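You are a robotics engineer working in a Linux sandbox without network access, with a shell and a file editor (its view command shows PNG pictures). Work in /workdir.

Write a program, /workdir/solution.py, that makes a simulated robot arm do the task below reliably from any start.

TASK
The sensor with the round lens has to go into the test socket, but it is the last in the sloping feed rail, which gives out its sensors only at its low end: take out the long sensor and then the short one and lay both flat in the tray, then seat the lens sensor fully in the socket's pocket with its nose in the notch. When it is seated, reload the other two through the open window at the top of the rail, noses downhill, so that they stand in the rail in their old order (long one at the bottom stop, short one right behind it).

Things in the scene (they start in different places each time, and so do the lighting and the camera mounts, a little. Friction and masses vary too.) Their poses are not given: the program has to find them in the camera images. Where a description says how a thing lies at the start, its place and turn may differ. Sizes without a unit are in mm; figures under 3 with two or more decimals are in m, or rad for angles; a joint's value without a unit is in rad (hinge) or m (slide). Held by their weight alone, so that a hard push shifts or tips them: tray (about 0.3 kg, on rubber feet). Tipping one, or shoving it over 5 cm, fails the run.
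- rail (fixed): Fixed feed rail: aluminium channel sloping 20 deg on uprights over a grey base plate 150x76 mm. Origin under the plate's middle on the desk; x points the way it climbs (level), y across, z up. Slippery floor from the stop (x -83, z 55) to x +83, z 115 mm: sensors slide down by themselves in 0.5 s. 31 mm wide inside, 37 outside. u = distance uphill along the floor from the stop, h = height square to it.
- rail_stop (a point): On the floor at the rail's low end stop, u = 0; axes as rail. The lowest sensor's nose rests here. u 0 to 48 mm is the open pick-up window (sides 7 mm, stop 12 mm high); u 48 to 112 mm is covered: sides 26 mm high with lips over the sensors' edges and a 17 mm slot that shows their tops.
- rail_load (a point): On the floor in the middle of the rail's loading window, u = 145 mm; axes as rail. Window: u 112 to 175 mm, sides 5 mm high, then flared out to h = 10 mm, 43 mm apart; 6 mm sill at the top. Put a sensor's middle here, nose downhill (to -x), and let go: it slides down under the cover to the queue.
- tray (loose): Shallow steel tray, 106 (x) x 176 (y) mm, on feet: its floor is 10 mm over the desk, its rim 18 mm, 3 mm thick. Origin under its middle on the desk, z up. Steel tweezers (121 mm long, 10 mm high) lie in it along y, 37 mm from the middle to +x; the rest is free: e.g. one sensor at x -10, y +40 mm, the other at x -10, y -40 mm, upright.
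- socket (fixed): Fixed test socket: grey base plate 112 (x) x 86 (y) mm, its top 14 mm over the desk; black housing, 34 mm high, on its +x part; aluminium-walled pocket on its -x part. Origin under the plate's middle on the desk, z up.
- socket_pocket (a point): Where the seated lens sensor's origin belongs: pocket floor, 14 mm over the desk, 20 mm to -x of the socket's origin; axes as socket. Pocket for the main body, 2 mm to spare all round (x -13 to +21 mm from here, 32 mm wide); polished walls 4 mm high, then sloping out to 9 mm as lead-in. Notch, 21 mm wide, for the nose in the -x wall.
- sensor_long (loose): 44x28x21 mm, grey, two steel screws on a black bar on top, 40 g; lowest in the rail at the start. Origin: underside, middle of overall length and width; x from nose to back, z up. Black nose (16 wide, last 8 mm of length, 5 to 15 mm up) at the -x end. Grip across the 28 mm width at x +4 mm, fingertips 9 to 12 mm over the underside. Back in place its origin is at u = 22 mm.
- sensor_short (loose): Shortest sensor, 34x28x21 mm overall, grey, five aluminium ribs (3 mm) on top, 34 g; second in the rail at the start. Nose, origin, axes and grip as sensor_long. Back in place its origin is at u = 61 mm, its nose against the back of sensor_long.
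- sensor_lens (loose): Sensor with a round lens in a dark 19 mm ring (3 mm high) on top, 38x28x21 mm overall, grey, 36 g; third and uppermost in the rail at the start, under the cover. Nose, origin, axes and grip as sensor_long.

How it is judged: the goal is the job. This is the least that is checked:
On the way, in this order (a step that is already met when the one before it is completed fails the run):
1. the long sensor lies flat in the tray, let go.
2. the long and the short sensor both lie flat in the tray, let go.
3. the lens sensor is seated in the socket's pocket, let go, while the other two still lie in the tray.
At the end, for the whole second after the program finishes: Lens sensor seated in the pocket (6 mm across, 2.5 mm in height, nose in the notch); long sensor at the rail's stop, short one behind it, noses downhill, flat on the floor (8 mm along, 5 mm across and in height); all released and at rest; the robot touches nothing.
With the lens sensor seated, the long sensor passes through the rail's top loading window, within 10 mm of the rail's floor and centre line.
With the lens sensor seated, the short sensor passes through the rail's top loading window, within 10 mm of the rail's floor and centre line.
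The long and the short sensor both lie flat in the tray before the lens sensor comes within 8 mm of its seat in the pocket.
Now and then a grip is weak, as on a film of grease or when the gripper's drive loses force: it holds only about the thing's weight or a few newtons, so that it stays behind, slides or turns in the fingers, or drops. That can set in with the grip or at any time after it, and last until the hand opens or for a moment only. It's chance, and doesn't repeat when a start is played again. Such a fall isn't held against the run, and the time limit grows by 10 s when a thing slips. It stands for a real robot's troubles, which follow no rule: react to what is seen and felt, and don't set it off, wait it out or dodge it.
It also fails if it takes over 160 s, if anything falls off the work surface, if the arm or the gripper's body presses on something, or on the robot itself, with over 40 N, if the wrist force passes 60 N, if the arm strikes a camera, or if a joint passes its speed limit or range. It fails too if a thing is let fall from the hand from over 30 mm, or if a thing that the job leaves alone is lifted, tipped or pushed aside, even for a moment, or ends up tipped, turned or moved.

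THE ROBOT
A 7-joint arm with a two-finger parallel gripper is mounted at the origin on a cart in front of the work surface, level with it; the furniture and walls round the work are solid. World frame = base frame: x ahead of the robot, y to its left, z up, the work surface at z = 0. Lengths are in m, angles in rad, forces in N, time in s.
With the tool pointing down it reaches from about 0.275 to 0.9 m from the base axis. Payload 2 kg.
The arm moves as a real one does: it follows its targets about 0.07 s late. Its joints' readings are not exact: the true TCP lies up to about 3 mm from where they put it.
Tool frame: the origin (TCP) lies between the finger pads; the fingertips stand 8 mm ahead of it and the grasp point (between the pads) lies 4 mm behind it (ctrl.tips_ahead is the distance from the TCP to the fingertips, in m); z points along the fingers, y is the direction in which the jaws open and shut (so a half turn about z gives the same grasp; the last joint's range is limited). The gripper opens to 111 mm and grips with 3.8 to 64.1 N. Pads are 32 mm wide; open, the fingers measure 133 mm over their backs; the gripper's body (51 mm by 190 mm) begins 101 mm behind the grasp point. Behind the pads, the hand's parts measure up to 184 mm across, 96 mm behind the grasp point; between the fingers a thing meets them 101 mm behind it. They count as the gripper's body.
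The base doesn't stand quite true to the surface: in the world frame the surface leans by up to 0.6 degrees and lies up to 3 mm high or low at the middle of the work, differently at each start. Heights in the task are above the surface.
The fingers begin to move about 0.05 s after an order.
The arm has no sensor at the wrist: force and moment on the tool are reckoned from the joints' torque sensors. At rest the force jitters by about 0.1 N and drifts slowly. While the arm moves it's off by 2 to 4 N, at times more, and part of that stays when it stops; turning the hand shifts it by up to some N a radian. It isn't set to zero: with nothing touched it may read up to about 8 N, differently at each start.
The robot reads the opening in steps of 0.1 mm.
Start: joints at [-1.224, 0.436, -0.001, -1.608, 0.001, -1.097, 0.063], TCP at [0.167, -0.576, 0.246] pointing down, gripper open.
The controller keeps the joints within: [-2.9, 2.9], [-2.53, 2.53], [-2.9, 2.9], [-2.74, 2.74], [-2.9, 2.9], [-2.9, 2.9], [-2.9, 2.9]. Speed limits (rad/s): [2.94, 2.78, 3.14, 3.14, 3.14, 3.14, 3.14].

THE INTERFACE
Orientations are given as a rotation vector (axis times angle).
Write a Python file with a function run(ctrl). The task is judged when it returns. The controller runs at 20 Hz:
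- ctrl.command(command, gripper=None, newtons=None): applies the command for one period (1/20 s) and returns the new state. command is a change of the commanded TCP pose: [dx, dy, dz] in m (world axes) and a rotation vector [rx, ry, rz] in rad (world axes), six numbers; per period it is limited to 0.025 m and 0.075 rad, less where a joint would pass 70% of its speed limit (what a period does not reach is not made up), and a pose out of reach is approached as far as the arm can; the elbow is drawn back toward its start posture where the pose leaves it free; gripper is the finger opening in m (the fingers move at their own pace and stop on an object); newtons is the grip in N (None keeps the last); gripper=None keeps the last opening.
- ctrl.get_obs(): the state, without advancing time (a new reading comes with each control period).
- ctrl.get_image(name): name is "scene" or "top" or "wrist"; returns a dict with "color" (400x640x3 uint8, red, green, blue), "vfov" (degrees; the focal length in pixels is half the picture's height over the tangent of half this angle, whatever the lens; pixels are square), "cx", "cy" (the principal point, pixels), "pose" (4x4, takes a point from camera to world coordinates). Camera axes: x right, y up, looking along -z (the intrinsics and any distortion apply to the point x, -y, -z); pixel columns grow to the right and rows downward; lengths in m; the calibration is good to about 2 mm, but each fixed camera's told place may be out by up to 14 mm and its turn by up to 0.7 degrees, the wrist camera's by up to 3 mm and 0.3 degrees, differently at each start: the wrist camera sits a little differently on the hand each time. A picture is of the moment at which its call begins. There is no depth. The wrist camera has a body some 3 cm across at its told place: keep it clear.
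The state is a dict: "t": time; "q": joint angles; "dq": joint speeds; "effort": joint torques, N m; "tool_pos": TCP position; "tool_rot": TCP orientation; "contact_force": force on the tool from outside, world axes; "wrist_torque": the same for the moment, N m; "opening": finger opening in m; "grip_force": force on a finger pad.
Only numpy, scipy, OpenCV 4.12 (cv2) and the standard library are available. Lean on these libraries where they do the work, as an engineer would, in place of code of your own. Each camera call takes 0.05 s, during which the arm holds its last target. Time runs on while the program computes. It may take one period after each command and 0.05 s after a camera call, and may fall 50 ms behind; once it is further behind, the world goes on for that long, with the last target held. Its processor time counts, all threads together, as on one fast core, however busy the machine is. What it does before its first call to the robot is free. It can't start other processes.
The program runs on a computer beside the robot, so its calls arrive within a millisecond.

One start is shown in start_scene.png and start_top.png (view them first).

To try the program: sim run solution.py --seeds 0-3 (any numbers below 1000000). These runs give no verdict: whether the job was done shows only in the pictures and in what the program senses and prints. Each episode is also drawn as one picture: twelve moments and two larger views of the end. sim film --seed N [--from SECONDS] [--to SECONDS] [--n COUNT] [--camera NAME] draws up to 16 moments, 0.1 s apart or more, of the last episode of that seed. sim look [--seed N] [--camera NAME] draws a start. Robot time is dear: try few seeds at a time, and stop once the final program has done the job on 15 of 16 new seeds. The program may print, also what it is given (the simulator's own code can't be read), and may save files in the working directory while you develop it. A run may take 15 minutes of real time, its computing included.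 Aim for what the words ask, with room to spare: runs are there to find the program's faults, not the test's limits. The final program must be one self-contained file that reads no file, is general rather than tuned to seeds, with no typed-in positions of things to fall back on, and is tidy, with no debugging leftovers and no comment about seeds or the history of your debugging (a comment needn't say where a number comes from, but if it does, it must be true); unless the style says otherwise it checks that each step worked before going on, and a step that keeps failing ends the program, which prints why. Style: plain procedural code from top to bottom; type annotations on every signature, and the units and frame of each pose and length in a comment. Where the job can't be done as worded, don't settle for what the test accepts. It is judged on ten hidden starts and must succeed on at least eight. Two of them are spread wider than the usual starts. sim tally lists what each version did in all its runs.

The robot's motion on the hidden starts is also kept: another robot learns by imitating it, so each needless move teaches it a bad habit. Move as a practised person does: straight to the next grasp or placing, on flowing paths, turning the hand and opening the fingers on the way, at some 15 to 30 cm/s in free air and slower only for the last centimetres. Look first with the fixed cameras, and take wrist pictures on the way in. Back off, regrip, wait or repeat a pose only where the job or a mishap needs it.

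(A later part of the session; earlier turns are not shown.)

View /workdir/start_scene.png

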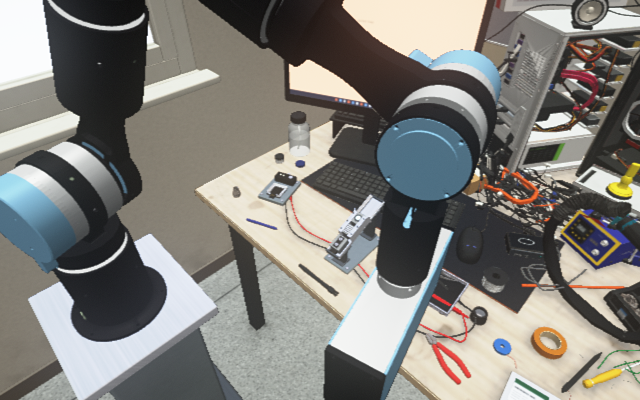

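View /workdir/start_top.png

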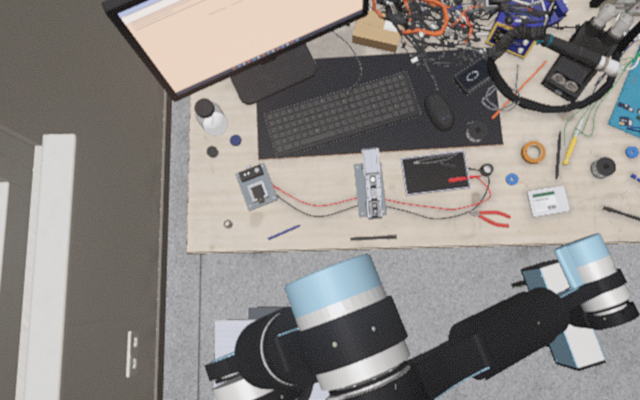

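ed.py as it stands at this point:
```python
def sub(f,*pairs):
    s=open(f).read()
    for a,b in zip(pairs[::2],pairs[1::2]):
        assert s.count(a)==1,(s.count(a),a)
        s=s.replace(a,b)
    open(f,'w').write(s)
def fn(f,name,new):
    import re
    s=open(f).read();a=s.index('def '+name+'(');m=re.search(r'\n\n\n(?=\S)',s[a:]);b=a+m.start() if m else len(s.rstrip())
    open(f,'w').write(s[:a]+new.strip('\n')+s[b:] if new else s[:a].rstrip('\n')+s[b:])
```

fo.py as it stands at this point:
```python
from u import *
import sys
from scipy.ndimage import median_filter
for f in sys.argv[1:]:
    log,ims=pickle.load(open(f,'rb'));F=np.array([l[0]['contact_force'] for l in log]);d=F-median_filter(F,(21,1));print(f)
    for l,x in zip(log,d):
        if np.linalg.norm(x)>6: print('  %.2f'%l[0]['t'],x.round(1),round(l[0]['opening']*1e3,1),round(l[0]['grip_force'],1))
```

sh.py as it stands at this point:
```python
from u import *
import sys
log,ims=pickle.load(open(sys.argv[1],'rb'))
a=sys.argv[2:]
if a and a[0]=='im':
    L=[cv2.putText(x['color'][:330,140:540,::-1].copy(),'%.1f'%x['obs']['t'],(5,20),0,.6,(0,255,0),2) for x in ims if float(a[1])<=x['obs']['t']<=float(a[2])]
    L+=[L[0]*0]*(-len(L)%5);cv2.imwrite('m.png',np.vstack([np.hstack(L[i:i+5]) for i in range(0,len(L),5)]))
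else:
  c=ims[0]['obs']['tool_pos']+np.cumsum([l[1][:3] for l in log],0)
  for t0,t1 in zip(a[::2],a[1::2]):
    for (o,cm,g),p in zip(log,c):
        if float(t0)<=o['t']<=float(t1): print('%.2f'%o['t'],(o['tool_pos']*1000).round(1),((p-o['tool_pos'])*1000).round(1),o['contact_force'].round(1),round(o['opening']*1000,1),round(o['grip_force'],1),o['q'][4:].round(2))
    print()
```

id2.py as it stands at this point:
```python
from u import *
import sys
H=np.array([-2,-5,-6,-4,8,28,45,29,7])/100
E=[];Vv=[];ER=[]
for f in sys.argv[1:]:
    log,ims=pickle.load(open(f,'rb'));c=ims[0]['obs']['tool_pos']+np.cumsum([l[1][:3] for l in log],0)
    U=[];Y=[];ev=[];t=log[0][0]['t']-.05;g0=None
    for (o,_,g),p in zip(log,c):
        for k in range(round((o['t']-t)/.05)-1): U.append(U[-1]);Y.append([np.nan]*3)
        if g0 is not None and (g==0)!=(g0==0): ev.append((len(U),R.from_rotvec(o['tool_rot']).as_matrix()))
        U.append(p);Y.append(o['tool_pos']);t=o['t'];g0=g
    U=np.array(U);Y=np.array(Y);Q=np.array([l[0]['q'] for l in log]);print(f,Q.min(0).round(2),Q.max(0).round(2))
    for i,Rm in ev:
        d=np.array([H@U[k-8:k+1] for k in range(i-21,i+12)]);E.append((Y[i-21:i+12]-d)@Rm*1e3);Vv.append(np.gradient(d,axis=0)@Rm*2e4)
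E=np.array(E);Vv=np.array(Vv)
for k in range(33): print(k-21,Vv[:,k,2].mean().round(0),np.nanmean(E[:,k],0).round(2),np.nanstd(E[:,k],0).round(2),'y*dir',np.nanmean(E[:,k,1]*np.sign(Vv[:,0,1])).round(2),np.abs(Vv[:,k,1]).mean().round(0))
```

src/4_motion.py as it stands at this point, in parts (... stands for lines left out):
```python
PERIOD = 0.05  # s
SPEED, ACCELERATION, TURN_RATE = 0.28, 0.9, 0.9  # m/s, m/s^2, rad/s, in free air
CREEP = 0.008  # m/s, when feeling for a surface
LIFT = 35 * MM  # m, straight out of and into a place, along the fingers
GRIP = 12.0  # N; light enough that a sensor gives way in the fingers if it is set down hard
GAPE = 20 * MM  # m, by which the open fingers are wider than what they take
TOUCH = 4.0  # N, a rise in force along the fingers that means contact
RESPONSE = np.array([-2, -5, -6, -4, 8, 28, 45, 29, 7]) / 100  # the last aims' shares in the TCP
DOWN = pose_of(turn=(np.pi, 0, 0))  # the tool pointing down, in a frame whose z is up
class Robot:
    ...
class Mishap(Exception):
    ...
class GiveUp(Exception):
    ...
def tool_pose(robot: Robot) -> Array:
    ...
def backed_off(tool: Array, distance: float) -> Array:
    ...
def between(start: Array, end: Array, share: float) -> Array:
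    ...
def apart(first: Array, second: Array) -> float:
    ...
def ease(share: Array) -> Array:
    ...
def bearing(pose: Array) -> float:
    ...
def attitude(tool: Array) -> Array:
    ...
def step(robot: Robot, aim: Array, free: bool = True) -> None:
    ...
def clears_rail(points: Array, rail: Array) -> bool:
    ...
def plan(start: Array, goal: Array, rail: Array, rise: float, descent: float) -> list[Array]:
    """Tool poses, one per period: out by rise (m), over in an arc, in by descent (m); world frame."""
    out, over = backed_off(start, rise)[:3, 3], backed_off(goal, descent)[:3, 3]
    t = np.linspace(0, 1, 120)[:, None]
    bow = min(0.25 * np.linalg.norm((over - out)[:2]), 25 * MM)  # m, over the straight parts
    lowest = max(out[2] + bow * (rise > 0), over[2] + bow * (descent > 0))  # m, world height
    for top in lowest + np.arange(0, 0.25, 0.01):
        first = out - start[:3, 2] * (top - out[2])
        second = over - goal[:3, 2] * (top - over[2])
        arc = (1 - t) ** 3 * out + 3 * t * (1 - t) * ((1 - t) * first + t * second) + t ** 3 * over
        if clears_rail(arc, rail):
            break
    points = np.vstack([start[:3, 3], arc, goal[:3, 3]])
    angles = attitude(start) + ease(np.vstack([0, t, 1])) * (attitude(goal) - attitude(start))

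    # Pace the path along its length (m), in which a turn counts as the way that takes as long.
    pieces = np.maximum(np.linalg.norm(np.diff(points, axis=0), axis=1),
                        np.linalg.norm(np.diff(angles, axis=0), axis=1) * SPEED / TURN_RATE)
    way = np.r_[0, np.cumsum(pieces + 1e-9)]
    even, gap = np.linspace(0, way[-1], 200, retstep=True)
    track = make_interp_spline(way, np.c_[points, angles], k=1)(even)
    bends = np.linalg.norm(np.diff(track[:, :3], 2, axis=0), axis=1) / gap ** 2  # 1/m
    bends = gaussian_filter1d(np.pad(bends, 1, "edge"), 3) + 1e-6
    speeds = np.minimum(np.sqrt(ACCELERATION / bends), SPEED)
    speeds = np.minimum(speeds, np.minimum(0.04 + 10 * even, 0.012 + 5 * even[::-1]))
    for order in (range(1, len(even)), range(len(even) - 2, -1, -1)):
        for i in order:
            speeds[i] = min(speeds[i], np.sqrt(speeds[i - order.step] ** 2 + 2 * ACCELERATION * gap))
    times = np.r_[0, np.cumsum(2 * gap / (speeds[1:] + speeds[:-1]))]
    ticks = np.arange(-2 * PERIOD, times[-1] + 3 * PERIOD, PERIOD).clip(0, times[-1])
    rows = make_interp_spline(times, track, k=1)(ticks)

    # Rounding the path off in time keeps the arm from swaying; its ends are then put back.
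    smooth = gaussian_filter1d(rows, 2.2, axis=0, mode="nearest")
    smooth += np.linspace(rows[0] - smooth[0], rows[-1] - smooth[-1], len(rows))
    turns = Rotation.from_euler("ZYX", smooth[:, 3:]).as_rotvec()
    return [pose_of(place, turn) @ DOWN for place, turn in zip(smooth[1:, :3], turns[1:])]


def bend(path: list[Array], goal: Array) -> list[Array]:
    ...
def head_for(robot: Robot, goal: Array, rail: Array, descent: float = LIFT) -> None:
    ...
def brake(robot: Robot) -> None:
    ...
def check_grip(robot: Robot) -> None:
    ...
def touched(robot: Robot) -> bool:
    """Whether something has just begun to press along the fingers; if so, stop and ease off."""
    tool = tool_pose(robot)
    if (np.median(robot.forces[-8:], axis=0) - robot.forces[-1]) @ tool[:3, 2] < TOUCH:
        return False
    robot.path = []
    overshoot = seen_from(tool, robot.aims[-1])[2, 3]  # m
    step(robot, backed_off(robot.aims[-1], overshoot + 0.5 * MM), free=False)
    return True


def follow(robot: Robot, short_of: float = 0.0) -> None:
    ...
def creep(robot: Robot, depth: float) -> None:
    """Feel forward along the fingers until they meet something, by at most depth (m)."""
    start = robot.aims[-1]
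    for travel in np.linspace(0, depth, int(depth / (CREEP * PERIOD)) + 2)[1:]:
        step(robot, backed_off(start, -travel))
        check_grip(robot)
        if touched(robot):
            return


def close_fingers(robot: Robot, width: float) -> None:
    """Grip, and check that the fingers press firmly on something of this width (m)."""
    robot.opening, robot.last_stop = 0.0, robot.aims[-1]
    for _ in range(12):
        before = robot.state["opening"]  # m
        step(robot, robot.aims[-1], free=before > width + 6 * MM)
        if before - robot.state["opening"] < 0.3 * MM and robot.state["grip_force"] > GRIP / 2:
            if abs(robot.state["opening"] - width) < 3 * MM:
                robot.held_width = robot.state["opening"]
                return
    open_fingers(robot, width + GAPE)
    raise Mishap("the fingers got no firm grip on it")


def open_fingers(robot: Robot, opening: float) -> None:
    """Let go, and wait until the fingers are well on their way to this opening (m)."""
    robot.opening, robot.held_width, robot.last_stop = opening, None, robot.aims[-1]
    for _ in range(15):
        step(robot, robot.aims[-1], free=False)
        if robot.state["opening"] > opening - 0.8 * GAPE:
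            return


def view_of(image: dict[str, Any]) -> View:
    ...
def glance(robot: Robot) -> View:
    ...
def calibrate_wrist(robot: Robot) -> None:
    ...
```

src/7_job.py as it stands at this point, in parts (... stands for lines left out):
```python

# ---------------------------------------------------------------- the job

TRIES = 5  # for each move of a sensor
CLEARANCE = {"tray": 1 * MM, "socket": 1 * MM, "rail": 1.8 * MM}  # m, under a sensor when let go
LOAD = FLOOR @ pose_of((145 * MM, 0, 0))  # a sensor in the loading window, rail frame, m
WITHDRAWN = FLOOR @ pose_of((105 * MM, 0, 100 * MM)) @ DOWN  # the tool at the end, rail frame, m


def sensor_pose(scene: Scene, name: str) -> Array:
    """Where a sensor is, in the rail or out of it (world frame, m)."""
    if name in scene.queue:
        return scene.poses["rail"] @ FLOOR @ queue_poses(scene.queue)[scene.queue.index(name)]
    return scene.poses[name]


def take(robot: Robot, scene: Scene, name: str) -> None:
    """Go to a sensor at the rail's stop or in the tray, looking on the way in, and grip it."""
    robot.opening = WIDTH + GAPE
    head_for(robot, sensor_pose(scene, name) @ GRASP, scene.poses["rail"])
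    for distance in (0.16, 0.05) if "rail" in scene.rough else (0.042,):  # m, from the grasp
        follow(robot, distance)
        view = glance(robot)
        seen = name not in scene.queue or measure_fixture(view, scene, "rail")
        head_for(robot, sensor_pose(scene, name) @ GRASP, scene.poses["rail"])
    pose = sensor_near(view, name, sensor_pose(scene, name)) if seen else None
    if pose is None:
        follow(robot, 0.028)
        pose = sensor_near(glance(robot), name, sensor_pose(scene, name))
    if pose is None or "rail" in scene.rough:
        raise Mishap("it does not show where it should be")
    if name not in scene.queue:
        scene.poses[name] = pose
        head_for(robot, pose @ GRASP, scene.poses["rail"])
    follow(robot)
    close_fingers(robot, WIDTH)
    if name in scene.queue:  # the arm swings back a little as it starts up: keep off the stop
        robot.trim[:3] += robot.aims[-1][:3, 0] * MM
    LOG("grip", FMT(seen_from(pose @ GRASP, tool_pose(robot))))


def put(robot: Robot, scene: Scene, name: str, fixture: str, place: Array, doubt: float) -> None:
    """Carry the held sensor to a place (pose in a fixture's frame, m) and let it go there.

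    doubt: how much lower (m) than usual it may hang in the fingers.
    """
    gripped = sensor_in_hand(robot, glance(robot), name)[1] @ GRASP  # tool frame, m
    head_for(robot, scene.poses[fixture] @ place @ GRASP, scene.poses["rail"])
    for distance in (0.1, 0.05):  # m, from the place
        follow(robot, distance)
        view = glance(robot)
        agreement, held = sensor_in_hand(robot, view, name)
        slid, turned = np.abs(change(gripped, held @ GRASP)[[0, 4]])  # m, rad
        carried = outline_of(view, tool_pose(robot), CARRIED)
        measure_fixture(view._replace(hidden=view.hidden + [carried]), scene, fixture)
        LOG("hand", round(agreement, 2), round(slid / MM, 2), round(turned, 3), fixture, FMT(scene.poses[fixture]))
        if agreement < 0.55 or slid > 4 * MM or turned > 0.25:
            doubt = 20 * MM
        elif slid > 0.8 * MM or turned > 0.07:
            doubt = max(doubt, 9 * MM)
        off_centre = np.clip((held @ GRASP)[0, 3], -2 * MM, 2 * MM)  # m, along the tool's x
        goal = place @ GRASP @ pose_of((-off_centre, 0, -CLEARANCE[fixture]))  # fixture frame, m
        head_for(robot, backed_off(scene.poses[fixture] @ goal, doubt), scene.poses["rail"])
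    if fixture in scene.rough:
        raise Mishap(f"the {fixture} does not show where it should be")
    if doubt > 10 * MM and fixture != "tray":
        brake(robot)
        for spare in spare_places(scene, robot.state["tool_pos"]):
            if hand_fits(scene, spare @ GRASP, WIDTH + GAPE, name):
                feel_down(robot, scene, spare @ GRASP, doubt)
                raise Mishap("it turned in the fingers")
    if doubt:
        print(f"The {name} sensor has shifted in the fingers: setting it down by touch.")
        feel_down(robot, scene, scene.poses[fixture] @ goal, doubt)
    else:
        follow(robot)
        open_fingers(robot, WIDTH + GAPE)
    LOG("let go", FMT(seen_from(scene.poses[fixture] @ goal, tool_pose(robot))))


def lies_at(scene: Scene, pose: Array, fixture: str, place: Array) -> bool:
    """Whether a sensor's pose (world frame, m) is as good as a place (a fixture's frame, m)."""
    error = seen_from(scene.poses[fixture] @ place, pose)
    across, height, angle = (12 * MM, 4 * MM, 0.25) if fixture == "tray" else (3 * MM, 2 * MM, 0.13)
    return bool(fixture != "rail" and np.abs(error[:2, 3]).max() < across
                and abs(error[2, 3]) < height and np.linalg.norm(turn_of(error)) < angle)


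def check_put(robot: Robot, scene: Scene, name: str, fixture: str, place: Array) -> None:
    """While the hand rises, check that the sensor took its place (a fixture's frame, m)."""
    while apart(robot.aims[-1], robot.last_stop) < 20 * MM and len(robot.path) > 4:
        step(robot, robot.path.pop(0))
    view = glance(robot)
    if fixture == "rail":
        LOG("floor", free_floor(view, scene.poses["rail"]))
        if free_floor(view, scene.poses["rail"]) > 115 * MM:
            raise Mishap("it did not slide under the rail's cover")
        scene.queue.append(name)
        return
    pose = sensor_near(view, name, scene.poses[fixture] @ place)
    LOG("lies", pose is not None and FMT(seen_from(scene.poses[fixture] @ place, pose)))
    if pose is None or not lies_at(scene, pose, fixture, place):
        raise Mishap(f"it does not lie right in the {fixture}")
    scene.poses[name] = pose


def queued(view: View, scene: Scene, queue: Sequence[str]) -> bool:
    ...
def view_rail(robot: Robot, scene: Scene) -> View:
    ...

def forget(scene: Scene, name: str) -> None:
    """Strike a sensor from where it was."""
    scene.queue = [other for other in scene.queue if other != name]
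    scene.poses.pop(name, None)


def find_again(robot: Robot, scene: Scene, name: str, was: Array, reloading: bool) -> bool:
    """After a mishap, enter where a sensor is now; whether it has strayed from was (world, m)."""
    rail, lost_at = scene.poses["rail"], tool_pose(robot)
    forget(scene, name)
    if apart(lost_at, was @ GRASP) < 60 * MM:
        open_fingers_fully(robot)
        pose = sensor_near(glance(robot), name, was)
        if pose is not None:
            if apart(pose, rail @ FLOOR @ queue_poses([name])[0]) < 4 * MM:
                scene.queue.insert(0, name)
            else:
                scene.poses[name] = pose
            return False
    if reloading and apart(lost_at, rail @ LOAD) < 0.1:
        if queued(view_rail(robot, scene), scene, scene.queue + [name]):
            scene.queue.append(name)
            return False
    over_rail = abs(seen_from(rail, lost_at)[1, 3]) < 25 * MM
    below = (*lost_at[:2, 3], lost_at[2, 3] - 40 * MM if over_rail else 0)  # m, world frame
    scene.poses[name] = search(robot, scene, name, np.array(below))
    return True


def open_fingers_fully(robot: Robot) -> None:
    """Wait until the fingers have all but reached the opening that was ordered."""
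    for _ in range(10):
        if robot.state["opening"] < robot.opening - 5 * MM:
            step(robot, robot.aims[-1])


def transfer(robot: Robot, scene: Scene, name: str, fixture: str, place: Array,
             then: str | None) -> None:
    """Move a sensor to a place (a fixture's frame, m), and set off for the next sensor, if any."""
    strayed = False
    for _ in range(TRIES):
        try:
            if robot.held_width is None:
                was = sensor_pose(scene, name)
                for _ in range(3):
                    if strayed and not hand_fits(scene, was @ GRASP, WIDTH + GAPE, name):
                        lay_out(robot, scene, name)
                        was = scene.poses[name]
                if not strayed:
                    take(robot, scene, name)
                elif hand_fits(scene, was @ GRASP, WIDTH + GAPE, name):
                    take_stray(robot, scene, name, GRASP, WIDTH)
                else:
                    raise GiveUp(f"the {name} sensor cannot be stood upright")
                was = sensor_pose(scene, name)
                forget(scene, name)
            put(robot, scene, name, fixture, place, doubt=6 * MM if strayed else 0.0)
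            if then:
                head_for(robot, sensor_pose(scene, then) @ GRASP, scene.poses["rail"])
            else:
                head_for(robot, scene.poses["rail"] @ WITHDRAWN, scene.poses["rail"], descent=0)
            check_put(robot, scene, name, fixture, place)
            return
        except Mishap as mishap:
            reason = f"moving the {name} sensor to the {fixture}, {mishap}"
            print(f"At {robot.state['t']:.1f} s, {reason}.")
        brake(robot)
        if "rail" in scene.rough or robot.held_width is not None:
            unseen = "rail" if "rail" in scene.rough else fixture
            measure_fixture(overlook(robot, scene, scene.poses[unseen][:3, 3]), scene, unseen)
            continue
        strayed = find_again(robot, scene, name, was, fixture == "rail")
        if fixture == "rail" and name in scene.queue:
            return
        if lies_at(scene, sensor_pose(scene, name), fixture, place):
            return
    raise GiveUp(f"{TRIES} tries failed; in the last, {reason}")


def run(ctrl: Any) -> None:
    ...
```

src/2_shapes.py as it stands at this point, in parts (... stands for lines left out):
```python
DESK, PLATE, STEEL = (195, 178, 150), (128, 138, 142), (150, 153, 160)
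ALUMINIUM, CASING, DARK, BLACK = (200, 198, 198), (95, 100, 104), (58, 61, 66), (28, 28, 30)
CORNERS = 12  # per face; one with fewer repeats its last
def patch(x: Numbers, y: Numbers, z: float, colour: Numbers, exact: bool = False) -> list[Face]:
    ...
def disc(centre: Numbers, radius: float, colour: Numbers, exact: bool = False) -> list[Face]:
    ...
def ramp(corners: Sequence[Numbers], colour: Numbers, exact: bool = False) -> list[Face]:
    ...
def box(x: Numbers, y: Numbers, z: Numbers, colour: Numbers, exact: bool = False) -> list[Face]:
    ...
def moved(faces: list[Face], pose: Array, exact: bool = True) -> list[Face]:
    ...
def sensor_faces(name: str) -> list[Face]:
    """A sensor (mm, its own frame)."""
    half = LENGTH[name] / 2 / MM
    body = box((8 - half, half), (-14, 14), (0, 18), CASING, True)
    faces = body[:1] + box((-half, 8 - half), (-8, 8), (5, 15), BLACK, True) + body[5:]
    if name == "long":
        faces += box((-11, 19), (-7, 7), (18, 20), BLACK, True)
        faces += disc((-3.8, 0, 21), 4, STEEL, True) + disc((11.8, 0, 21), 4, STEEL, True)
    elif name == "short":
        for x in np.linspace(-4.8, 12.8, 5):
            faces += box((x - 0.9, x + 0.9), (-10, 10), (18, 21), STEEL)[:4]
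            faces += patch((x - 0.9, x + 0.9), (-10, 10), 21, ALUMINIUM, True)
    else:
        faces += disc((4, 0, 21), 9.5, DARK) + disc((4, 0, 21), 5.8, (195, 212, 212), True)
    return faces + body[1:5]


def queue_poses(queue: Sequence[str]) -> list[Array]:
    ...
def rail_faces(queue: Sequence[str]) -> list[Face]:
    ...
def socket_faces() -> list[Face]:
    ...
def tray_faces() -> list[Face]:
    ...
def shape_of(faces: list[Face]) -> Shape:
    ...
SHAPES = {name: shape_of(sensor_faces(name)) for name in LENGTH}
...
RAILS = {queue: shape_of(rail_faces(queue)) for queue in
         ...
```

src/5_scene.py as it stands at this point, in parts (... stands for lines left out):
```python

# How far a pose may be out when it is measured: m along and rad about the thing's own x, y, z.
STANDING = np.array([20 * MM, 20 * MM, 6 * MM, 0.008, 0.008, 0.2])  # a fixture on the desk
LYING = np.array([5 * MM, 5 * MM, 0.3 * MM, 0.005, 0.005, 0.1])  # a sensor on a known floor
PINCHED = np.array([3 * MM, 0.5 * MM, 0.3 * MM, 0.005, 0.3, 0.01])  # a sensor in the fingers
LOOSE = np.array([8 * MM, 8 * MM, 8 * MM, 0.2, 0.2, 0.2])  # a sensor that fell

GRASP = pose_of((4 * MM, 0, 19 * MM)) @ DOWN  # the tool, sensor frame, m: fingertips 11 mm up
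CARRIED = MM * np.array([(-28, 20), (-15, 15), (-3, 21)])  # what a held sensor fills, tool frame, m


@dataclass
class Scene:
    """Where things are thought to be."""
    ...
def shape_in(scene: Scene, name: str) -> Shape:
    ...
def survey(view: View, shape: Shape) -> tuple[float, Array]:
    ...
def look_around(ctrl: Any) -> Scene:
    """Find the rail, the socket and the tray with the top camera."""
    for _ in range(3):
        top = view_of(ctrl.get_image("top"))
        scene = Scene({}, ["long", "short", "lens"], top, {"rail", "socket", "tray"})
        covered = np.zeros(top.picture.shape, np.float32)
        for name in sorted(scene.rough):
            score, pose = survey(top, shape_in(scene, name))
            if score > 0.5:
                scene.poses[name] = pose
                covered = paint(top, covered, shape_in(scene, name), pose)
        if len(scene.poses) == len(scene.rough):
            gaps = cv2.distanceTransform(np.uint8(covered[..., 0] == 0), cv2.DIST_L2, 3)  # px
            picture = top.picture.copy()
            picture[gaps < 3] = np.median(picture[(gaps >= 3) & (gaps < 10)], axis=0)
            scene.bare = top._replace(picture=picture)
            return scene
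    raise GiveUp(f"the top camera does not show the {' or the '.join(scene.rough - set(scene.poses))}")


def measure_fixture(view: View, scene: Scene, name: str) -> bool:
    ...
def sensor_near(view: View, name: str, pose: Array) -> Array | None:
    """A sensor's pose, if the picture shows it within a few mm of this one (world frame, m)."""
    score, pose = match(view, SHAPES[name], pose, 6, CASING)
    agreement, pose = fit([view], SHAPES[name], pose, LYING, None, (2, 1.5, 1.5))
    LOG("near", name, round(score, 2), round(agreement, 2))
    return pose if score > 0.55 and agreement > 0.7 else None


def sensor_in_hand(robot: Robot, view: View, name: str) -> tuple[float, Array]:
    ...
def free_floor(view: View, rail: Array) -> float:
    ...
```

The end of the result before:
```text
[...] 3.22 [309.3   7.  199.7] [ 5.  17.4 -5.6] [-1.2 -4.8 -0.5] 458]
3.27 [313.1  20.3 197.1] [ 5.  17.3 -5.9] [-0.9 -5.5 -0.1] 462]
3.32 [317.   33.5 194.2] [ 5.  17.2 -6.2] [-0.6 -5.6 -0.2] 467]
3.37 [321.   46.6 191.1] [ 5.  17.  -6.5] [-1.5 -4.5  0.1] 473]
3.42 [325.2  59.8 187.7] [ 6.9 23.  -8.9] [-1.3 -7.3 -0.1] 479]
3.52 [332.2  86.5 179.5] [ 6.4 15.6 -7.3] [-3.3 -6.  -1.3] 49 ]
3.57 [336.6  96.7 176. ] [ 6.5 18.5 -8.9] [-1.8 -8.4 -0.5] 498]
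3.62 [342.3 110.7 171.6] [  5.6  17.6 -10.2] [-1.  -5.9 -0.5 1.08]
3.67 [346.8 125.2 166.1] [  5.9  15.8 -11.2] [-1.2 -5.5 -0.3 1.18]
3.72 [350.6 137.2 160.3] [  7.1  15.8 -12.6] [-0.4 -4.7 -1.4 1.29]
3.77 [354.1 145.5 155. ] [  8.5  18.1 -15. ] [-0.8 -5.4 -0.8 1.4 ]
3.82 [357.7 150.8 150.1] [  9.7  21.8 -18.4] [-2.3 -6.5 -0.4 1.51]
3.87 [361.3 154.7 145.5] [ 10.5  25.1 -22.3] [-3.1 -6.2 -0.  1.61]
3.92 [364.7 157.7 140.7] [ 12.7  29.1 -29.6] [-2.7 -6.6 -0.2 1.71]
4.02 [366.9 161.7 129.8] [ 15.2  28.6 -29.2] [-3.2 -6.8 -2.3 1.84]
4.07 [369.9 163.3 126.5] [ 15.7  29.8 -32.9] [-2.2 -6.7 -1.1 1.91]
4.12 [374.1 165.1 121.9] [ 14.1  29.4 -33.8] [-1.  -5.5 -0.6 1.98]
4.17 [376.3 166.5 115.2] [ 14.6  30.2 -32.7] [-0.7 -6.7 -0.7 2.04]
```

```bash
cd /workdir; python3 - <<'E'
from ed import *
f='src/4_motion.py'
fn(f,'step','''
def step(robot: Robot, aim: Array, arriving: bool = False) -> None:
    """Aim the tool at a pose (world frame, m) for one period.

    What friction leaves of the way is trimmed off on arriving, a gross shortfall at any time.
    """
    target = changed(aim, robot.trim)
    robot.state = robot.ctrl.command(change(robot.sent, target), robot.opening, GRIP)
    robot.sent = target
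    robot.aims.append(aim)
    robot.forces.append(robot.state["contact_force"])
    due = between(robot.aims[-2], robot.aims[-3], 0.3)
    due[:3, 3] = RESPONSE @ np.array(robot.aims[-len(RESPONSE):])[:, :3, 3]
    error = change(tool_pose(robot), due)
    usual = np.repeat([4 * MM, 0.02], 3)  # m and rad
    speed = apart(aim, robot.aims[-3]) / (2 * PERIOD)  # m/s
    gain = 0.25 * arriving / (1 + (speed / 0.05) ** 2)
    robot.trim += gain * error.clip(-usual, usual) + 0.2 * (error - error.clip(-usual, usual))
''')
sub(f,"overshoot + 0.5 * MM), free=False)","overshoot + 0.7 * MM))","        step(robot, robot.path.pop(0))\n        check_grip","        step(robot, robot.path.pop(0), arriving)\n        check_grip",
"step(robot, backed_off(start, -travel))","step(robot, backed_off(start, -travel), arriving=True)",
"free=before > width + 6 * MM",'arriving=robot.state["grip_force"] < 1',"robot.aims[-1], free=False)","robot.aims[-1])",
'''        if clears_rail(arc, rail):
''','''        if clears_rail(arc := arc + swerve, rail):
''',
'''    for top in lowest''','''    middle = (out + over) / 2 * (1, 1, 0)  # a long way would cut in close to the base: swing out
    cut = min(np.linalg.norm([out[:2], over[:2]], axis=1).mean(), 0.48) - np.linalg.norm(middle)  # m
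    swerve = 4 * ease(t) * (1 - ease(t)) * max(cut, 0) * middle / np.linalg.norm(middle)
    for top in lowest''',
'''def open_fingers(''','''def lift_off(robot: Robot) -> None:
    """Start along the path with a sensor; if the grip is felt to fade, put it back and let go."""
    while apart(robot.aims[-1], robot.last_stop) < 4 * MM:
        step(robot, robot.path.pop(0))
        if robot.state["grip_force"] < GRIP / 2:
            robot.path = []
            for share in (0.2, 0.4, 0.6, 0.8):
                step(robot, between(robot.aims[-1], backed_off(robot.last_stop, MM), share))
            open_fingers(robot, robot.held_width + GAPE)
            raise Mishap("the grip went weak")


def open_fingers(''')
sub('src/2_shapes.py','faces += disc((4, 0, 21), 9.5, DARK) + disc','faces += disc((4, 0, 18), 9.5, DARK, True) + disc((4, 0, 21), 9.5, DARK, True)\n        faces += disc')
f='src/5_scene.py'
sub(f,'0, 19 * MM','0, 19.6 * MM','fingertips 11 mm','fingertips 11.6 mm','score > 0.55 and agreement > 0.7','score > 0.5 and score + agreement > 1.35')
f='src/6_recover.py'
fn(f,'pin_down','''
def levelled(view: View, scene: Scene, name: str, pose: Array) -> Array:
    """The pose nearest to this one (world frame, m) in which a sensor lies flat on what is under it."""
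    surface = surface_at(view, scene, project(view, (pose @ CENTRE)[:3, 3]))
    turn = pose_of(turn=turn_of(seen_from(surface, pose)))
    upmost = turn[:3, np.argmax(np.abs(turn[2, :3]))]
    righting = Rotation.align_vectors([(0, 0, np.sign(upmost[2]))], [upmost])[0].as_rotvec()
    return resting(name, surface, pose_of(turn=righting) @ turn)


def pin_down(views: Sequence[View], scene: Scene, name: str,
             guesses: Sequence[Array]) -> tuple[float, Array]:
    """The best rated pose (world frame, m) from two views, given guesses from the first."""
    pictures = [expected_picture(view, scene) for view in views]
    results = []
    for guess in guesses:
        ground = ground_colour(views[0], pictures[0][1], guess)
        other = match(views[1], SHAPES[name], guess, 10, ground)[1]
        rays = np.array([(each @ CENTRE - view.camera)[:3, 3]
                         for each, view in zip((guess, other), views)])
        depth = np.linalg.lstsq(rays.T, change(guess, other)[:3], rcond=None)[0][0]
        crossed, flat = pose_of(depth * rays[0]) @ guess, levelled(views[0], scene, name, guess)
        upward = np.abs(flat[2, :3]) > 0.7
        on_surface = np.r_[np.where(upward, 0.3 * MM, 5 * MM), np.where(upward, 0.2, 0.005)]
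        for pose, spread, favour in ((crossed, LOOSE, 1.0), (flat, on_surface, 1.1)):
            for _ in range(3):
                agreement, pose = fit(views, SHAPES[name], pose, spread, ground)
            explained = np.mean([explains(view, *both, name, pose)
                                 for view, both in zip(views, pictures)])
            sunk = apply(pose, SHAPES[name].corners)[..., 2].min() < -10 * MM
            results.append((0.0 if sunk else explained * favour * (1 + agreement) / 2, pose))
    return max(results, key=SCORE)
''')
f='src/7_job.py'
sub(f,'{"tray": 1 * MM, "socket": 1 * MM, "rail": 1.8 * MM}','{"tray": 1.5 * MM, "socket": 1.5 * MM, "rail": 2 * MM}',
'''    for distance in (0.1, 0.05):''','''    lift_off(robot)
    for distance in (0.1, 0.05):''')
fn(f,'take','''
def take(robot: Robot, scene: Scene, name: str) -> None:
    """Go to a sensor at the rail's stop or in the tray, looking on the way in, and grip it."""
    robot.opening = WIDTH + GAPE
    for distance in (0.16, 0.08, 0.03) if "rail" in scene.rough else (0.03,):  # m, from the grasp
        head_for(robot, sensor_pose(scene, name) @ GRASP, scene.poses["rail"])
        follow(robot, distance)
        view = glance(robot)
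        if name in scene.queue:
            measure_fixture(view, scene, "rail")
        if "rail" in scene.rough and distance < 0.1:
            raise Mishap("the rail does not show where it should be")
    pose = sensor_near(view, name, sensor_pose(scene, name))
    if pose is None:
        raise Mishap("it does not show where it should be")
    if name not in scene.queue:
        scene.poses[name] = pose
    head_for(robot, sensor_pose(scene, name) @ GRASP, scene.poses["rail"])
    follow(robot)
    close_fingers(robot, WIDTH)
    if name in scene.queue:  # the arm swings back a little as it starts up: keep off the stop
        robot.aims[-1] = robot.aims[-1] @ pose_of((MM, 0, 0))
    LOG("grip", FMT(seen_from(sensor_pose(scene, name) @ GRASP, tool_pose(robot))))
''')
fn(f,'find_again','''
def find_again(robot: Robot, scene: Scene, name: str, likely: Sequence[Array],
               reloading: bool) -> bool:
    """Enter where a sensor is after a mishap; whether it is at none of the likely poses (world, m)."""
    rail, lost_at = scene.poses["rail"], tool_pose(robot)
    forget(scene, name)
    for _ in range(10):  # the fingers hide it until they have opened
        if robot.state["opening"] < robot.opening - 5 * MM:
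            step(robot, robot.aims[-1])
    view = glance(robot)
    sightings = [sensor_near(view, name, pose) for pose in likely if apart(lost_at, pose) < 0.08]
    sightings = [pose for pose in sightings if pose is not None]
    if not sightings and reloading and apart(lost_at, rail @ LOAD) < 0.1:
        if queued(view_rail(robot, scene), scene, scene.queue + [name]):
            scene.queue.append(name)
            return False
    over_rail = abs(seen_from(rail, lost_at)[1, 3]) < 25 * MM
    below = np.r_[lost_at[:2, 3], lost_at[2, 3] - 50 * MM if over_rail else 0]  # m, world frame
    pose = sightings[0] if sightings else search(robot, scene, name, below)
    at_stop = lies_at(scene, pose, "rail", FLOOR @ queue_poses([name])[0])
    if at_stop and (name, *scene.queue) in RAILS and not reloading:
        scene.queue.insert(0, name)
        return False
    scene.poses[name] = pose
    return not sightings
''')
fn(f,'open_fingers_fully','')
sub(f,'''bool(fixture != "rail" and np.abs(error[:2, 3]).max() < across
                and abs(error[2, 3]) < height and''','''bool(np.abs(error[:2, 3]).max() < across and abs(error[2, 3]) < height
                and''',
'''        strayed = find_again(robot, scene, name, was, fixture == "rail")
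        if fixture == "rail" and name in scene.queue:
            return
        if lies_at(scene, sensor_pose(scene, name), fixture, place):
            return
''','''        reloading = fixture == "rail"
        likely = [was] * (not strayed) + [scene.poses[fixture] @ place] * (not reloading)
        strayed = find_again(robot, scene, name, likely, reloading)
        if name in scene.queue if reloading else lies_at(scene, sensor_pose(scene, name), fixture, place):
            return
''',
'''                for _ in range(3):
                    if strayed and not hand_fits(scene, was @ GRASP, WIDTH + GAPE, name):
                        lay_out(robot, scene, name)
                        was = scene.poses[name]
                if not strayed:
                    take(robot, scene, name)
                elif hand_fits(scene, was @ GRASP, WIDTH + GAPE, name):
                    take_stray(robot, scene, name, GRASP, WIDTH)
                else:
                    raise GiveUp(f"the {name} sensor cannot be stood upright")
''','''                if strayed:
                    retrieve(robot, scene, name)
                else:
                    take(robot, scene, name)
''')
s=open('src/6_recover.py').read().rstrip('\n')+'''


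def retrieve(robot: Robot, scene: Scene, name: str) -> None:
    """Get the usual grip on a stray sensor, laying it out first if need be."""
    for _ in range(5):
        tool = scene.poses[name] @ GRASP
        if tool[2, 2] < -0.7 and hand_fits(scene, tool, WIDTH + GAPE, name):
            take_stray(robot, scene, name, GRASP, WIDTH)
            return
        lay_out(robot, scene, name)
    raise GiveUp(f"the {name} sensor cannot be stood upright")

'''
open('src/6_recover.py','w').write(s)
E
cat > go.sh <<'E'
#!/bin/bash
# usage: go.sh seeds [drops]
cd /workdir; cat src/*.py harness.py > dev.py; [ -n "$2" ] && echo "DROPS=$2" >> dev.py
sim run dev.py --seeds $1 > out.txt; cat out.txt >> all_runs.txt; cat out.txt; python3 fo.py $(grep -o 'data/r_.*pkl' out.txt)
E
chmod +x go.sh; ./go.sh 14,20
```

```text
seed 14: ran (29.39 s, 0.79 s of it while the program computed)
  peaks (forces smoothed over 0.04 s; joint_speed as a share of its limit): {'wrist_N': 5.1, 'joint_speed': 0.61}
  printed:
      3.04 near long 0.78 0.99
      3.84 grip [-0.2  0.3  0.8] [-0. -0.  0.]
      5.44 hand 0.98 0.14 0.003 tray [468.5  35.7  -2.3] [ -0.1  -0.2 -10.4]
      5.69 hand 0.98 0.14 0.003 tray [468.8  35.9  -2.5] [ -0.   -0.4 -10.2]
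      6.49 let go [-0.3 -0.6  0.9] [ 0. -0. -0.]
      6.84 near long 0.77 1.0
      6.84 lies [-0.1  0.6 -0. ] [ 0.  -0.  -0.5]
      8.39 near short 0.89 0.96
      9.24 grip [-0.1  1.8  0.1] [-0.2  0.   0.1]
      10.54 hand 0.92 0.17 0.004 tray [468.4  35.1  -1.7] [  0.   -0.3 -10.4]
      10.79 hand 0.9 0.23 0.011 tray [468.4  35.7  -2.3] [ -0.   -0.4 -10.4]
      11.64 let go [-0.1 -0.6  0.7] [-0.  -0.  -0.1]
      11.99 near short 0.85 0.92
      11.99 lies [ 0.   0.5 -0. ] [0.  0.  0.2]
      13.24 near lens 0.93 1.0
      14.14 grip [-0.4  1.6  0.1] [-0.1  0.   0.1]
      15.09 hand 1.0 0.29 0.029 socket [ 515.  -372.3   -1.3] [0.  0.2 9.3]
      15.34 hand 1.0 0.31 0.031 socket [ 514.4 -372.4   -1. ] [0.1 0.1 9.4]
      16.19 let go [ 0.  -0.5  1.6] [ 0.1 -0.1 -0. ]
      16.54 near lens 0.87 1.0
      16.54 lies [ 0.2  0.6 -0. ] [ 0.  -0.  -0.4]
      18.59 near long 0.75 1.0
      19.39 grip [-0.2  0.   1.1] [-0. -0.  0.]
      20.79 hand 0.99 0.25 0.025 rail [ 485.9 -240.8   -1.6] [-0.2 -0.4 11.2]
      21.04 hand 0.99 0.25 0.029 rail [ 485.5 -240.9   -1. ] [-0.  -0.3 11.3]
      21.99 let go [0.5 0.  0.4] [ 0.   0.1 -0. ]
      22.34 floor 0.05
      23.64 near short 0.85 0.99
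      24.49 grip [-0.2  0.   1.1] [-0. -0.  0.]
      25.69 hand 1.0 0.03 0.027 rail [ 485.8 -240.7   -1.9] [-0.1 -0.4 11.2]
      25.94 hand 1.0 0.08 0.035 rail [ 485.4 -240.7   -0.9] [ 0.  -0.3 11.3]
      26.84 let go [0.4 0.3 0.3] [-0.  0.  0.]
      27.19 floor 0.079
      28.04 floor 0.077 0.078
      28.04 near long 0.66 1.0
    Done: the lens sensor is seated and the rail is reloaded.
    data/r_219144078.pkl
seed 20: ran (34.08 s, 0.78 s of it while the program computed)
  peaks (forces smoothed over 0.04 s; joint_speed as a share of its limit): {'wrist_N': 15.48, 'joint_speed': 0.7}
  printed:
      4.28 near long 0.81 1.0
      5.13 grip [1.6 0.9 0.7] [-0.1  0.1  0.2]
      7.08 hand 1.0 0.33 0.007 tray [ 522.  -202.9    0.5] [ 0.1  0.  -5.2]
      7.33 hand 0.98 0.37 0.008 tray [ 521.1 -203.6    1.1] [ 0.1 -0.1 -5.2]
      8.18 let go [-0.2  0.7  0.8] [-0.  -0.   0.1]
      8.53 near long 0.85 0.86
      8.53 lies [ 0.2 -0.6 -0. ] [ 0. -0.  0.]
      10.43 near short 0.92 0.98
      11.33 grip [-0.1 -1.2  0.3] [ 0.1  0.  -0.1]
      13.08 hand 0.9 0.27 0.016 tray [ 522.8 -202.7    0.5] [ 0.2 -0.1 -5.1]
      13.33 hand 0.92 0.34 0.02 tray [ 522.4 -202.6    0.9] [ 0.3 -0.3 -5.1]
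      14.18 let go [-0.2  0.6  0.9] [-0.  -0.   0.1]
      14.53 near short 0.95 0.95
      14.53 lies [ 0.7 -0.4  0. ] [-0.   0.  -0.2]
      16.18 near lens 0.92 0.98
      17.08 grip [ 0.1 -1.5  0.3] [ 0.1  0.1 -0.1]
      19.68 hand 0.96 0.17 0.008 socket [ 494.8 -448.4   -1.2] [ 0.1  0.5 20.2]
      19.93 hand 0.98 0.26 0.003 socket [ 494.  -447.6    0.6] [ 0.1  0.5 20.3]
      20.68 let go [-0.8  0.2 -1.3] [-0.1 -0.  -0. ]
      21.03 near lens 0.94 0.89
      21.03 lies [-0.5  0.  -0. ] [ 0.  -0.  -1.2]
      22.13 near long 0.84 0.99
      22.98 grip [ 0.2 -0.3  0.4] [-0.  0. -0.]
      24.78 hand 1.0 0.16 0.01 rail [455.8 188.8  -2.3] [-0.2 -0.3  1.3]
      25.03 hand 0.96 0.03 0.005 rail [456.2 188.7  -1.2] [-0.1 -0.2  1.7]
      25.93 let go [-0.  -1.4 -0.1] [ 0.1  0.1 -0.1]
      26.28 floor 0.054
      27.93 near short 0.95 0.94
      28.78 grip [-0.2  0.   1.3] [ 0. -0.  0.]
      30.33 hand 0.94 0.12 0.005 rail [455.7 189.1  -2.3] [-0.1 -0.3  1.5]
      30.58 hand 0.94 0.12 0.005 rail [456.3 188.8  -2.1] [-0.1 -0.2  1.6]
      31.53 let go [-0.  -1.2  0.1] [ 0.1  0.1 -0.1]
      31.88 floor 0.079
      32.73 floor 0.077 0.078
      32.73 near long 0.65 0.99
    Done: the lens sensor is seated and the rail is reloaded.
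    data/r_219151957.pkl
seed 14 drawn, picture: /workdir/pics/film_14_14.png
seed 20 drawn, picture: /workdir/pics/film_14_20.png
2 run
data/r_219144078.pkl
  14.14 [-0.6  0.4  6.1] 27.9 12.0
data/r_219151957.pkl
  5.08 [-6.2 -1.2 15.5] 27.9 12.0
  5.13 [-6.  -2.3 14.4] 27.9 12.0
  5.23 [-2.  -0.2 10. ] 27.9 12.0
  11.28 [-4.1  0.5  8.1] 27.9 12.0
  11.33 [-3.1  0.5  7.4] 27.9 12.0
  22.93 [-0.   2.   9.2] 27.9 12.0
  22.98 [-0.5  2.8 12.4] 27.9 12.0
  23.08 [ 0.1  3.5 15.7] 27.9 12.0
```

```bash
cd /workdir; python3 sh.py data/r_219144078.pkl 8.1 9.3 15.5 16.25; python3 sh.py data/r_219151957.pkl 4.4 5.2  22.3 23.0 25.1 26;python3 id2.py data/r_219151957.pkl | head -1
```

```text
8.14 [ 419.7 -221.4  129.3] [-6.2 -9.9 -7. ] [2.8 2.5 0.5] 47.9 0.0 [ 0.4  -0.42 -1.04]
8.19 [ 415.1 -232.3  127.4] [-4.9 -6.7 -8. ] [ 4.   2.5 -0.5] 47.9 0.0 [ 0.43 -0.42 -1.12]
8.24 [ 410.9 -241.5  124.7] [-3.  -3.4 -8.8] [ 2.3  1.3 -0.9] 47.9 0.0 [ 0.46 -0.42 -1.18]
8.29 [ 407.8 -248.8  121.3] [-1.  -0.3 -9.5] [1.6 1.5 0.4] 47.9 0.0 [ 0.48 -0.41 -1.23]
8.34 [ 406.  -254.1  117.3] [  0.8   2.5 -10. ] [1.  2.2 1.1] 47.9 0.0 [ 0.5  -0.41 -1.27]
8.39 [ 405.5 -257.4  112.6] [  2.5   4.1 -12.4] [1.  1.3 1.3] 47.9 0.0 [ 0.51 -0.4  -1.3 ]
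8.49 [ 406.9 -258.1  102.2] [ 3.   4.5 -8.7] [1.7 2.3 0.7] 47.9 0.0 [ 0.53 -0.38 -1.33]
8.54 [ 408.7 -257.1   97.9] [ 2.7  3.8 -8.3] [2.2 2.  0.6] 47.9 0.0 [ 0.54 -0.37 -1.34]
8.59 [ 410.9 -255.9   93.3] [ 1.6  2.9 -6.9] [ 3.1  2.  -0.2] 47.9 0.0 [ 0.54 -0.36 -1.35]
8.64 [ 412.6 -254.3   89. ] [ 0.9  1.4 -5.2] [ 2.7  2.  -0.2] 47.9 0.0 [ 0.55 -0.35 -1.35]
8.69 [ 413.8 -252.8   85.5] [ 0.4  0.1 -3.6] [ 2.7  2.5 -0.1] 47.9 0.0 [ 0.55 -0.34 -1.35]
8.74 [ 414.6 -252.    82.9] [ 0.1 -0.8 -2.4] [ 3.1  2.3 -0.1] 47.9 0.0 [ 0.56 -0.34 -1.36]
8.79 [ 415.1 -251.8   81.2] [-0.  -1.2 -1.7] [ 2.7  2.3 -0.2] 47.9 0.0 [ 0.56 -0.33 -1.36]
8.84 [ 415.4 -252.1   80.2] [-0.  -1.3 -1.3] [2.4 2.4 0.2] 47.9 0.0 [ 0.56 -0.33 -1.36]
8.89 [ 415.7 -252.4   79.6] [-0.  -1.3 -1.1] [ 2.4  2.4 -0.3] 47.9 0.0 [ 0.56 -0.33 -1.36]
8.94 [ 416.  -252.5   79.4] [-0.1 -1.4 -1. ] [ 2.2  2.6 -0.4] 47.9 0.0 [ 0.57 -0.33 -1.37]
8.99 [ 416.3 -252.7   79.3] [-0.3 -1.5 -1.1] [ 2.5  2.8 -0.4] 47.9 0.0 [ 0.57 -0.33 -1.37]
9.04 [ 416.6 -253.1   79.3] [-0.5 -1.3 -1.1] [ 2.7  2.6 -0.2] 47.9 0.0 [ 0.57 -0.33 -1.37]
9.09 [ 416.6 -253.8   79.4] [-0.6 -0.7 -1.2] [ 2.8  2.5 -0.1] 41.7 0.0 [ 0.57 -0.33 -1.37]
9.14 [ 416.4 -254.6   79.5] [-0.5  0.2 -1.3] [3.2 4.  0. ] 30.1 0.1 [ 0.57 -0.33 -1.37]
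9.19 [ 416.5 -255.2   79.5] [-0.6  1.1 -1.3] [ 4.7  3.4 -0.2] 27.9 12.0 [ 0.57 -0.33 -1.37]
9.24 [ 416.5 -255.4   79.5] [-0.6  1.6 -1.3] [4.3 2.8 1.2] 27.9 12.0 [ 0.57 -0.33 -1.37]

15.54 [ 498.3 -373.6   58.9] [ 1.3 -0.8 -8.3] [ 3.4  1.5 -1.2] 27.9 12.0 [ 0.06 -0.76 -0.8 ]
15.59 [ 498.8 -374.6   53.4] [ 0.8 -0.1 -7.1] [ 2.7  1.5 -0.9] 27.9 12.0 [ 0.06 -0.75 -0.8 ]
15.64 [ 499.5 -375.2   49.1] [ 0.2  0.4 -6.2] [ 2.6  0.9 -1.2] 27.9 12.0 [ 0.06 -0.74 -0.8 ]
15.69 [ 500.  -375.5   45.6] [-0.3  0.6 -5.6] [ 2.6  1.3 -0.9] 27.9 12.0 [ 0.06 -0.73 -0.8 ]
15.74 [ 500.1 -375.7   42.8] [-0.4  0.8 -5.2] [ 2.8  0.9 -0.7] 27.9 12.0 [ 0.06 -0.73 -0.8 ]
15.79 [ 500.  -375.9   40.6] [-0.3  1.  -4.8] [ 2.7  1.  -0.5] 27.9 12.0 [ 0.06 -0.72 -0.79]
15.84 [ 499.9 -376.    38.6] [-0.3  1.3 -4.5] [ 2.   1.7 -0.4] 27.9 12.0 [ 0.06 -0.72 -0.79]
15.89 [ 499.8 -376.    36.9] [-0.3  1.4 -4. ] [ 1.8  1.9 -0.7] 27.9 12.0 [ 0.06 -0.72 -0.79]
15.94 [ 499.7 -375.7   35.4] [-0.2  1.4 -3.3] [ 1.8  1.7 -0.9] 27.9 12.0 [ 0.06 -0.72 -0.79]
15.99 [ 499.7 -375.4   34.1] [-0.2  1.2 -2.5] [ 2.   1.9 -1.2] 27.9 12.0 [ 0.05 -0.71 -0.79]
16.04 [ 499.6 -374.9   33.2] [-0.2  0.9 -1.7] [ 1.9  2.3 -1.1] 27.9 12.0 [ 0.05 -0.71 -0.79]
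16.09 [ 499.6 -374.6   32.7] [-0.2  0.6 -1.1] [ 2.2  2.3 -0.9] 27.9 12.0 [ 0.05 -0.71 -0.79]
16.14 [ 499.6 -374.4   32.6] [-0.2  0.3 -0.7] [ 2.2  2.3 -0.2] 27.9 12.0 [ 0.05 -0.71 -0.79]
16.19 [ 499.5 -374.4   32.5] [-0.1  0.4 -0.6] [2.5 2.2 0.2] 34.2 0.3 [ 0.05 -0.71 -0.79]
16.24 [ 499.4 -374.5   32.4] [-0.1  0.4  0.6] [ 2.5  1.9 -0.6] 42.9 0.0 [ 0.05 -0.71 -0.79]

4.43 [381.4 180.6 104.3] [  6.6  13.4 -19.3] [-1.8 -5.8 -0.6] 47.9 0.0 [-1.49 -0.28  2.05]
4.48 [384.1 182.8  99.6] [  5.5  12.5 -18.7] [-1.9 -5.2 -0.6] 47.9 0.0 [-1.57 -0.28  2.11]
4.53 [386.1 183.7  94.7] [  4.9  12.4 -17.5] [-1.8 -5.7 -1. ] 47.9 0.0 [-1.62 -0.28  2.16]
4.58 [387.4 184.6  90.4] [  4.8  12.1 -16.1] [-1.  -6.3 -1.6] 47.9 0.0 [-1.67 -0.29  2.2 ]
4.63 [388.2 185.6  87. ] [  5.   11.7 -14.9] [-1.5 -6.4 -1.8] 47.9 0.0 [-1.71 -0.29  2.23]
4.68 [389.1 185.9  84.5] [  5.   11.9 -14.1] [-1.1 -6.6 -1.8] 47.9 0.0 [-1.74 -0.29  2.26]
4.73 [390.2 186.   82.9] [  4.7  12.2 -13.8] [-1.6 -6.6 -1.5] 47.9 0.0 [-1.76 -0.3   2.28]
4.78 [391.3 186.2  81.7] [  4.3  12.4 -13.7] [-1.3 -6.6 -1.1] 47.9 0.0 [-1.78 -0.3   2.29]
4.83 [392.4 186.6  80.9] [  3.7  12.5 -13.6] [-1.1 -6.5 -1.1] 47.9 0.0 [-1.79 -0.3   2.3 ]
4.88 [393.4 186.9  80.4] [  2.9  12.6 -13.6] [-1.1 -6.2 -1.2] 47.9 0.0 [-1.8  -0.3   2.31]
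4.93 [394.2 187.1  79.9] [  2.   12.7 -13.5] [-1.1 -6.4 -1.3] 47.9 0.0 [-1.81 -0.3   2.31]
4.98 [394.6 187.2  79.5] [  1.3  12.9 -13.3] [-1.  -6.5 -1.2] 41.7 0.0 [-1.81 -0.3   2.31]
5.03 [394.6 187.3  79.3] [  0.8  13.  -13.2] [-1.3 -6.7 -1.2] 30.1 0.0 [-1.81 -0.3   2.31]
5.08 [394.6 187.3  79.2] [  0.4  13.2 -13.2] [-7.5 -7.7 14.1] 27.9 12.0 [-1.81 -0.3   2.31]
5.13 [394.6 187.3  79.2] [ -0.   13.4 -13.2] [-7.3 -8.8 12.9] 27.9 12.0 [-1.81 -0.31  2.31]

22.33 [ 511.2 -240.4   43.7] [  0.8  14.7 -17.4] [-1.1 -5.  -0.1] 47.9 0.0 [ 0.1  -0.64 -0.37]
22.38 [ 510.7 -240.1   39.2] [  1.4  14.7 -15.4] [-1.1 -5.3  0.3] 47.9 0.0 [ 0.1  -0.63 -0.37]
22.43 [ 510.4 -239.6   35.8] [  1.9  14.5 -13.9] [-1.3 -6.  -0.1] 47.9 0.0 [ 0.1  -0.63 -0.37]
22.48 [ 510.6 -239.2   33.6] [  2.   14.3 -13.1] [-1.  -5.5  0.2] 47.9 0.0 [ 0.1  -0.62 -0.37]
22.53 [ 511.  -239.    32.3] [  1.8  14.3 -12.8] [-1.  -5.5  0.4] 47.9 0.0 [ 0.09 -0.62 -0.37]
22.58 [ 511.6 -238.9   31.8] [  1.5  14.4 -12.9] [-0.8 -5.6  0.8] 47.9 0.0 [ 0.09 -0.62 -0.37]
22.63 [ 512.2 -238.7   31.5] [  1.   14.4 -13.2] [-0.8 -5.4  0.8] 47.9 0.0 [ 0.09 -0.61 -0.37]
22.68 [ 512.7 -238.4   31.3] [  0.6  14.2 -13.4] [-0.8 -5.5  0.6] 47.9 0.0 [ 0.09 -0.61 -0.37]
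22.73 [ 512.9 -238.1   31.1] [  0.2  14.  -13.5] [-0.9 -5.6  0.8] 47.9 0.0 [ 0.09 -0.61 -0.37]
22.78 [ 513.  -237.8   30.8] [  0.   13.7 -13.4] [-0.6 -5.7  0.8] 47.9 0.0 [ 0.09 -0.61 -0.37]
22.83 [ 512.8 -237.7   30.5] [  0.   13.4 -13.3] [-0.6 -5.8  0.5] 41.7 0.0 [ 0.09 -0.61 -0.37]
22.88 [ 512.6 -237.7   30.2] [  0.1  13.3 -13.1] [-0.3 -5.9  0.6] 30.1 0.0 [ 0.09 -0.61 -0.37]
22.93 [ 512.5 -237.8   30.1] [  0.1  13.3 -13. ] [-0.7 -3.7  9.6] 27.9 12.0 [ 0.09 -0.61 -0.37]
22.98 [ 512.5 -237.9   30.1] [  0.   13.4 -12.9] [-1.1 -3.  12.8] 27.9 12.0 [ 0.09 -0.61 -0.36]

25.13 [491.8 176.  160.9] [  2.7  18.7 -17.7] [-2.3 -5.9 -2.4] 27.9 12.0 [-0.16 -0.36  0.62]
25.18 [492.  182.5 158.8] [  3.4  16.4 -18.7] [-1.3 -5.2 -1.1] 27.9 12.0 [-0.17 -0.35  0.64]
25.23 [493.4 187.9 156.2] [  3.4  13.5 -19.8] [-0.9 -4.4 -0.6] 27.9 12.0 [-0.17 -0.33  0.65]
25.28 [494.8 191.2 152.6] [  3.6  11.6 -20.1] [-0.7 -4.6 -0.9] 27.9 12.0 [-0.17 -0.32  0.66]
25.33 [496.5 192.2 148.2] [  3.5  11.1 -19.7] [-1.  -5.5 -2. ] 27.9 12.0 [-0.17 -0.31  0.66]
25.38 [498.5 191.4 143.5] [  3.1  12.2 -18.7] [-1.2 -6.2 -1.9] 27.9 12.0 [-0.17 -0.3   0.65]
25.43 [500.4 189.9 138.9] [  2.5  13.7 -17.2] [-1.4 -6.6 -2.5] 27.9 12.0 [-0.16 -0.29  0.65]
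25.48 [502.1 188.5 134.9] [  1.7  15.3 -15.7] [-1.4 -6.7 -2.1] 27.9 12.0 [-0.16 -0.28  0.65]
25.53 [503.5 187.6 131.7] [  1.1  16.5 -14.5] [-1.3 -6.2 -2.4] 27.9 12.0 [-0.16 -0.27  0.64]
25.58 [504.4 187.5 129.4] [  0.7  17.  -13.7] [-1.3 -6.8 -2.5] 27.9 12.0 [-0.16 -0.27  0.64]
25.63 [505.  188.3 127.7] [  0.6  16.7 -13.1] [-1.2 -6.9 -2.1] 27.9 12.0 [-0.15 -0.27  0.64]
25.68 [505.4 189.5 126.7] [  0.5  15.9 -12.8] [-1.4 -6.7 -2.6] 27.9 12.0 [-0.15 -0.26  0.64]
25.73 [505.7 190.5 126.2] [  0.5  15.  -12.8] [-1.1 -6.6 -2.4] 27.9 12.0 [-0.15 -0.26  0.64]
25.78 [505.9 191.3 125.9] [  0.4  14.2 -12.9] [-0.9 -6.6 -2.1] 27.9 12.0 [-0.15 -0.26  0.64]
25.83 [506.  191.8 125.8] [  0.4  13.5 -13.1] [-0.9 -7.  -2. ] 27.9 12.0 [-0.15 -0.26  0.63]
25.88 [505.9 191.7 125.7] [  0.5  13.2 -13. ] [-1.  -7.1 -2.1] 27.9 12.0 [-0.15 -0.26  0.63]
25.93 [505.9 191.7 125.6] [  0.5  13.3 -12.9] [-1.  -7.1 -1.6] 34.2 0.0 [-0.14 -0.26  0.63]
25.98 [506.  191.7 125.6] [  0.1  13.3 -11.9] [-1.1 -7.3 -1.9] 42.9 0.0 [-0.14 -0.26  0.63]

data/r_219151957.pkl [-1.22 -0.05 -0.54 -2.62 -1.81 -1.1  -1.01] [ 1.18  0.76  0.49 -1.6   0.14 -0.    2.31]
```

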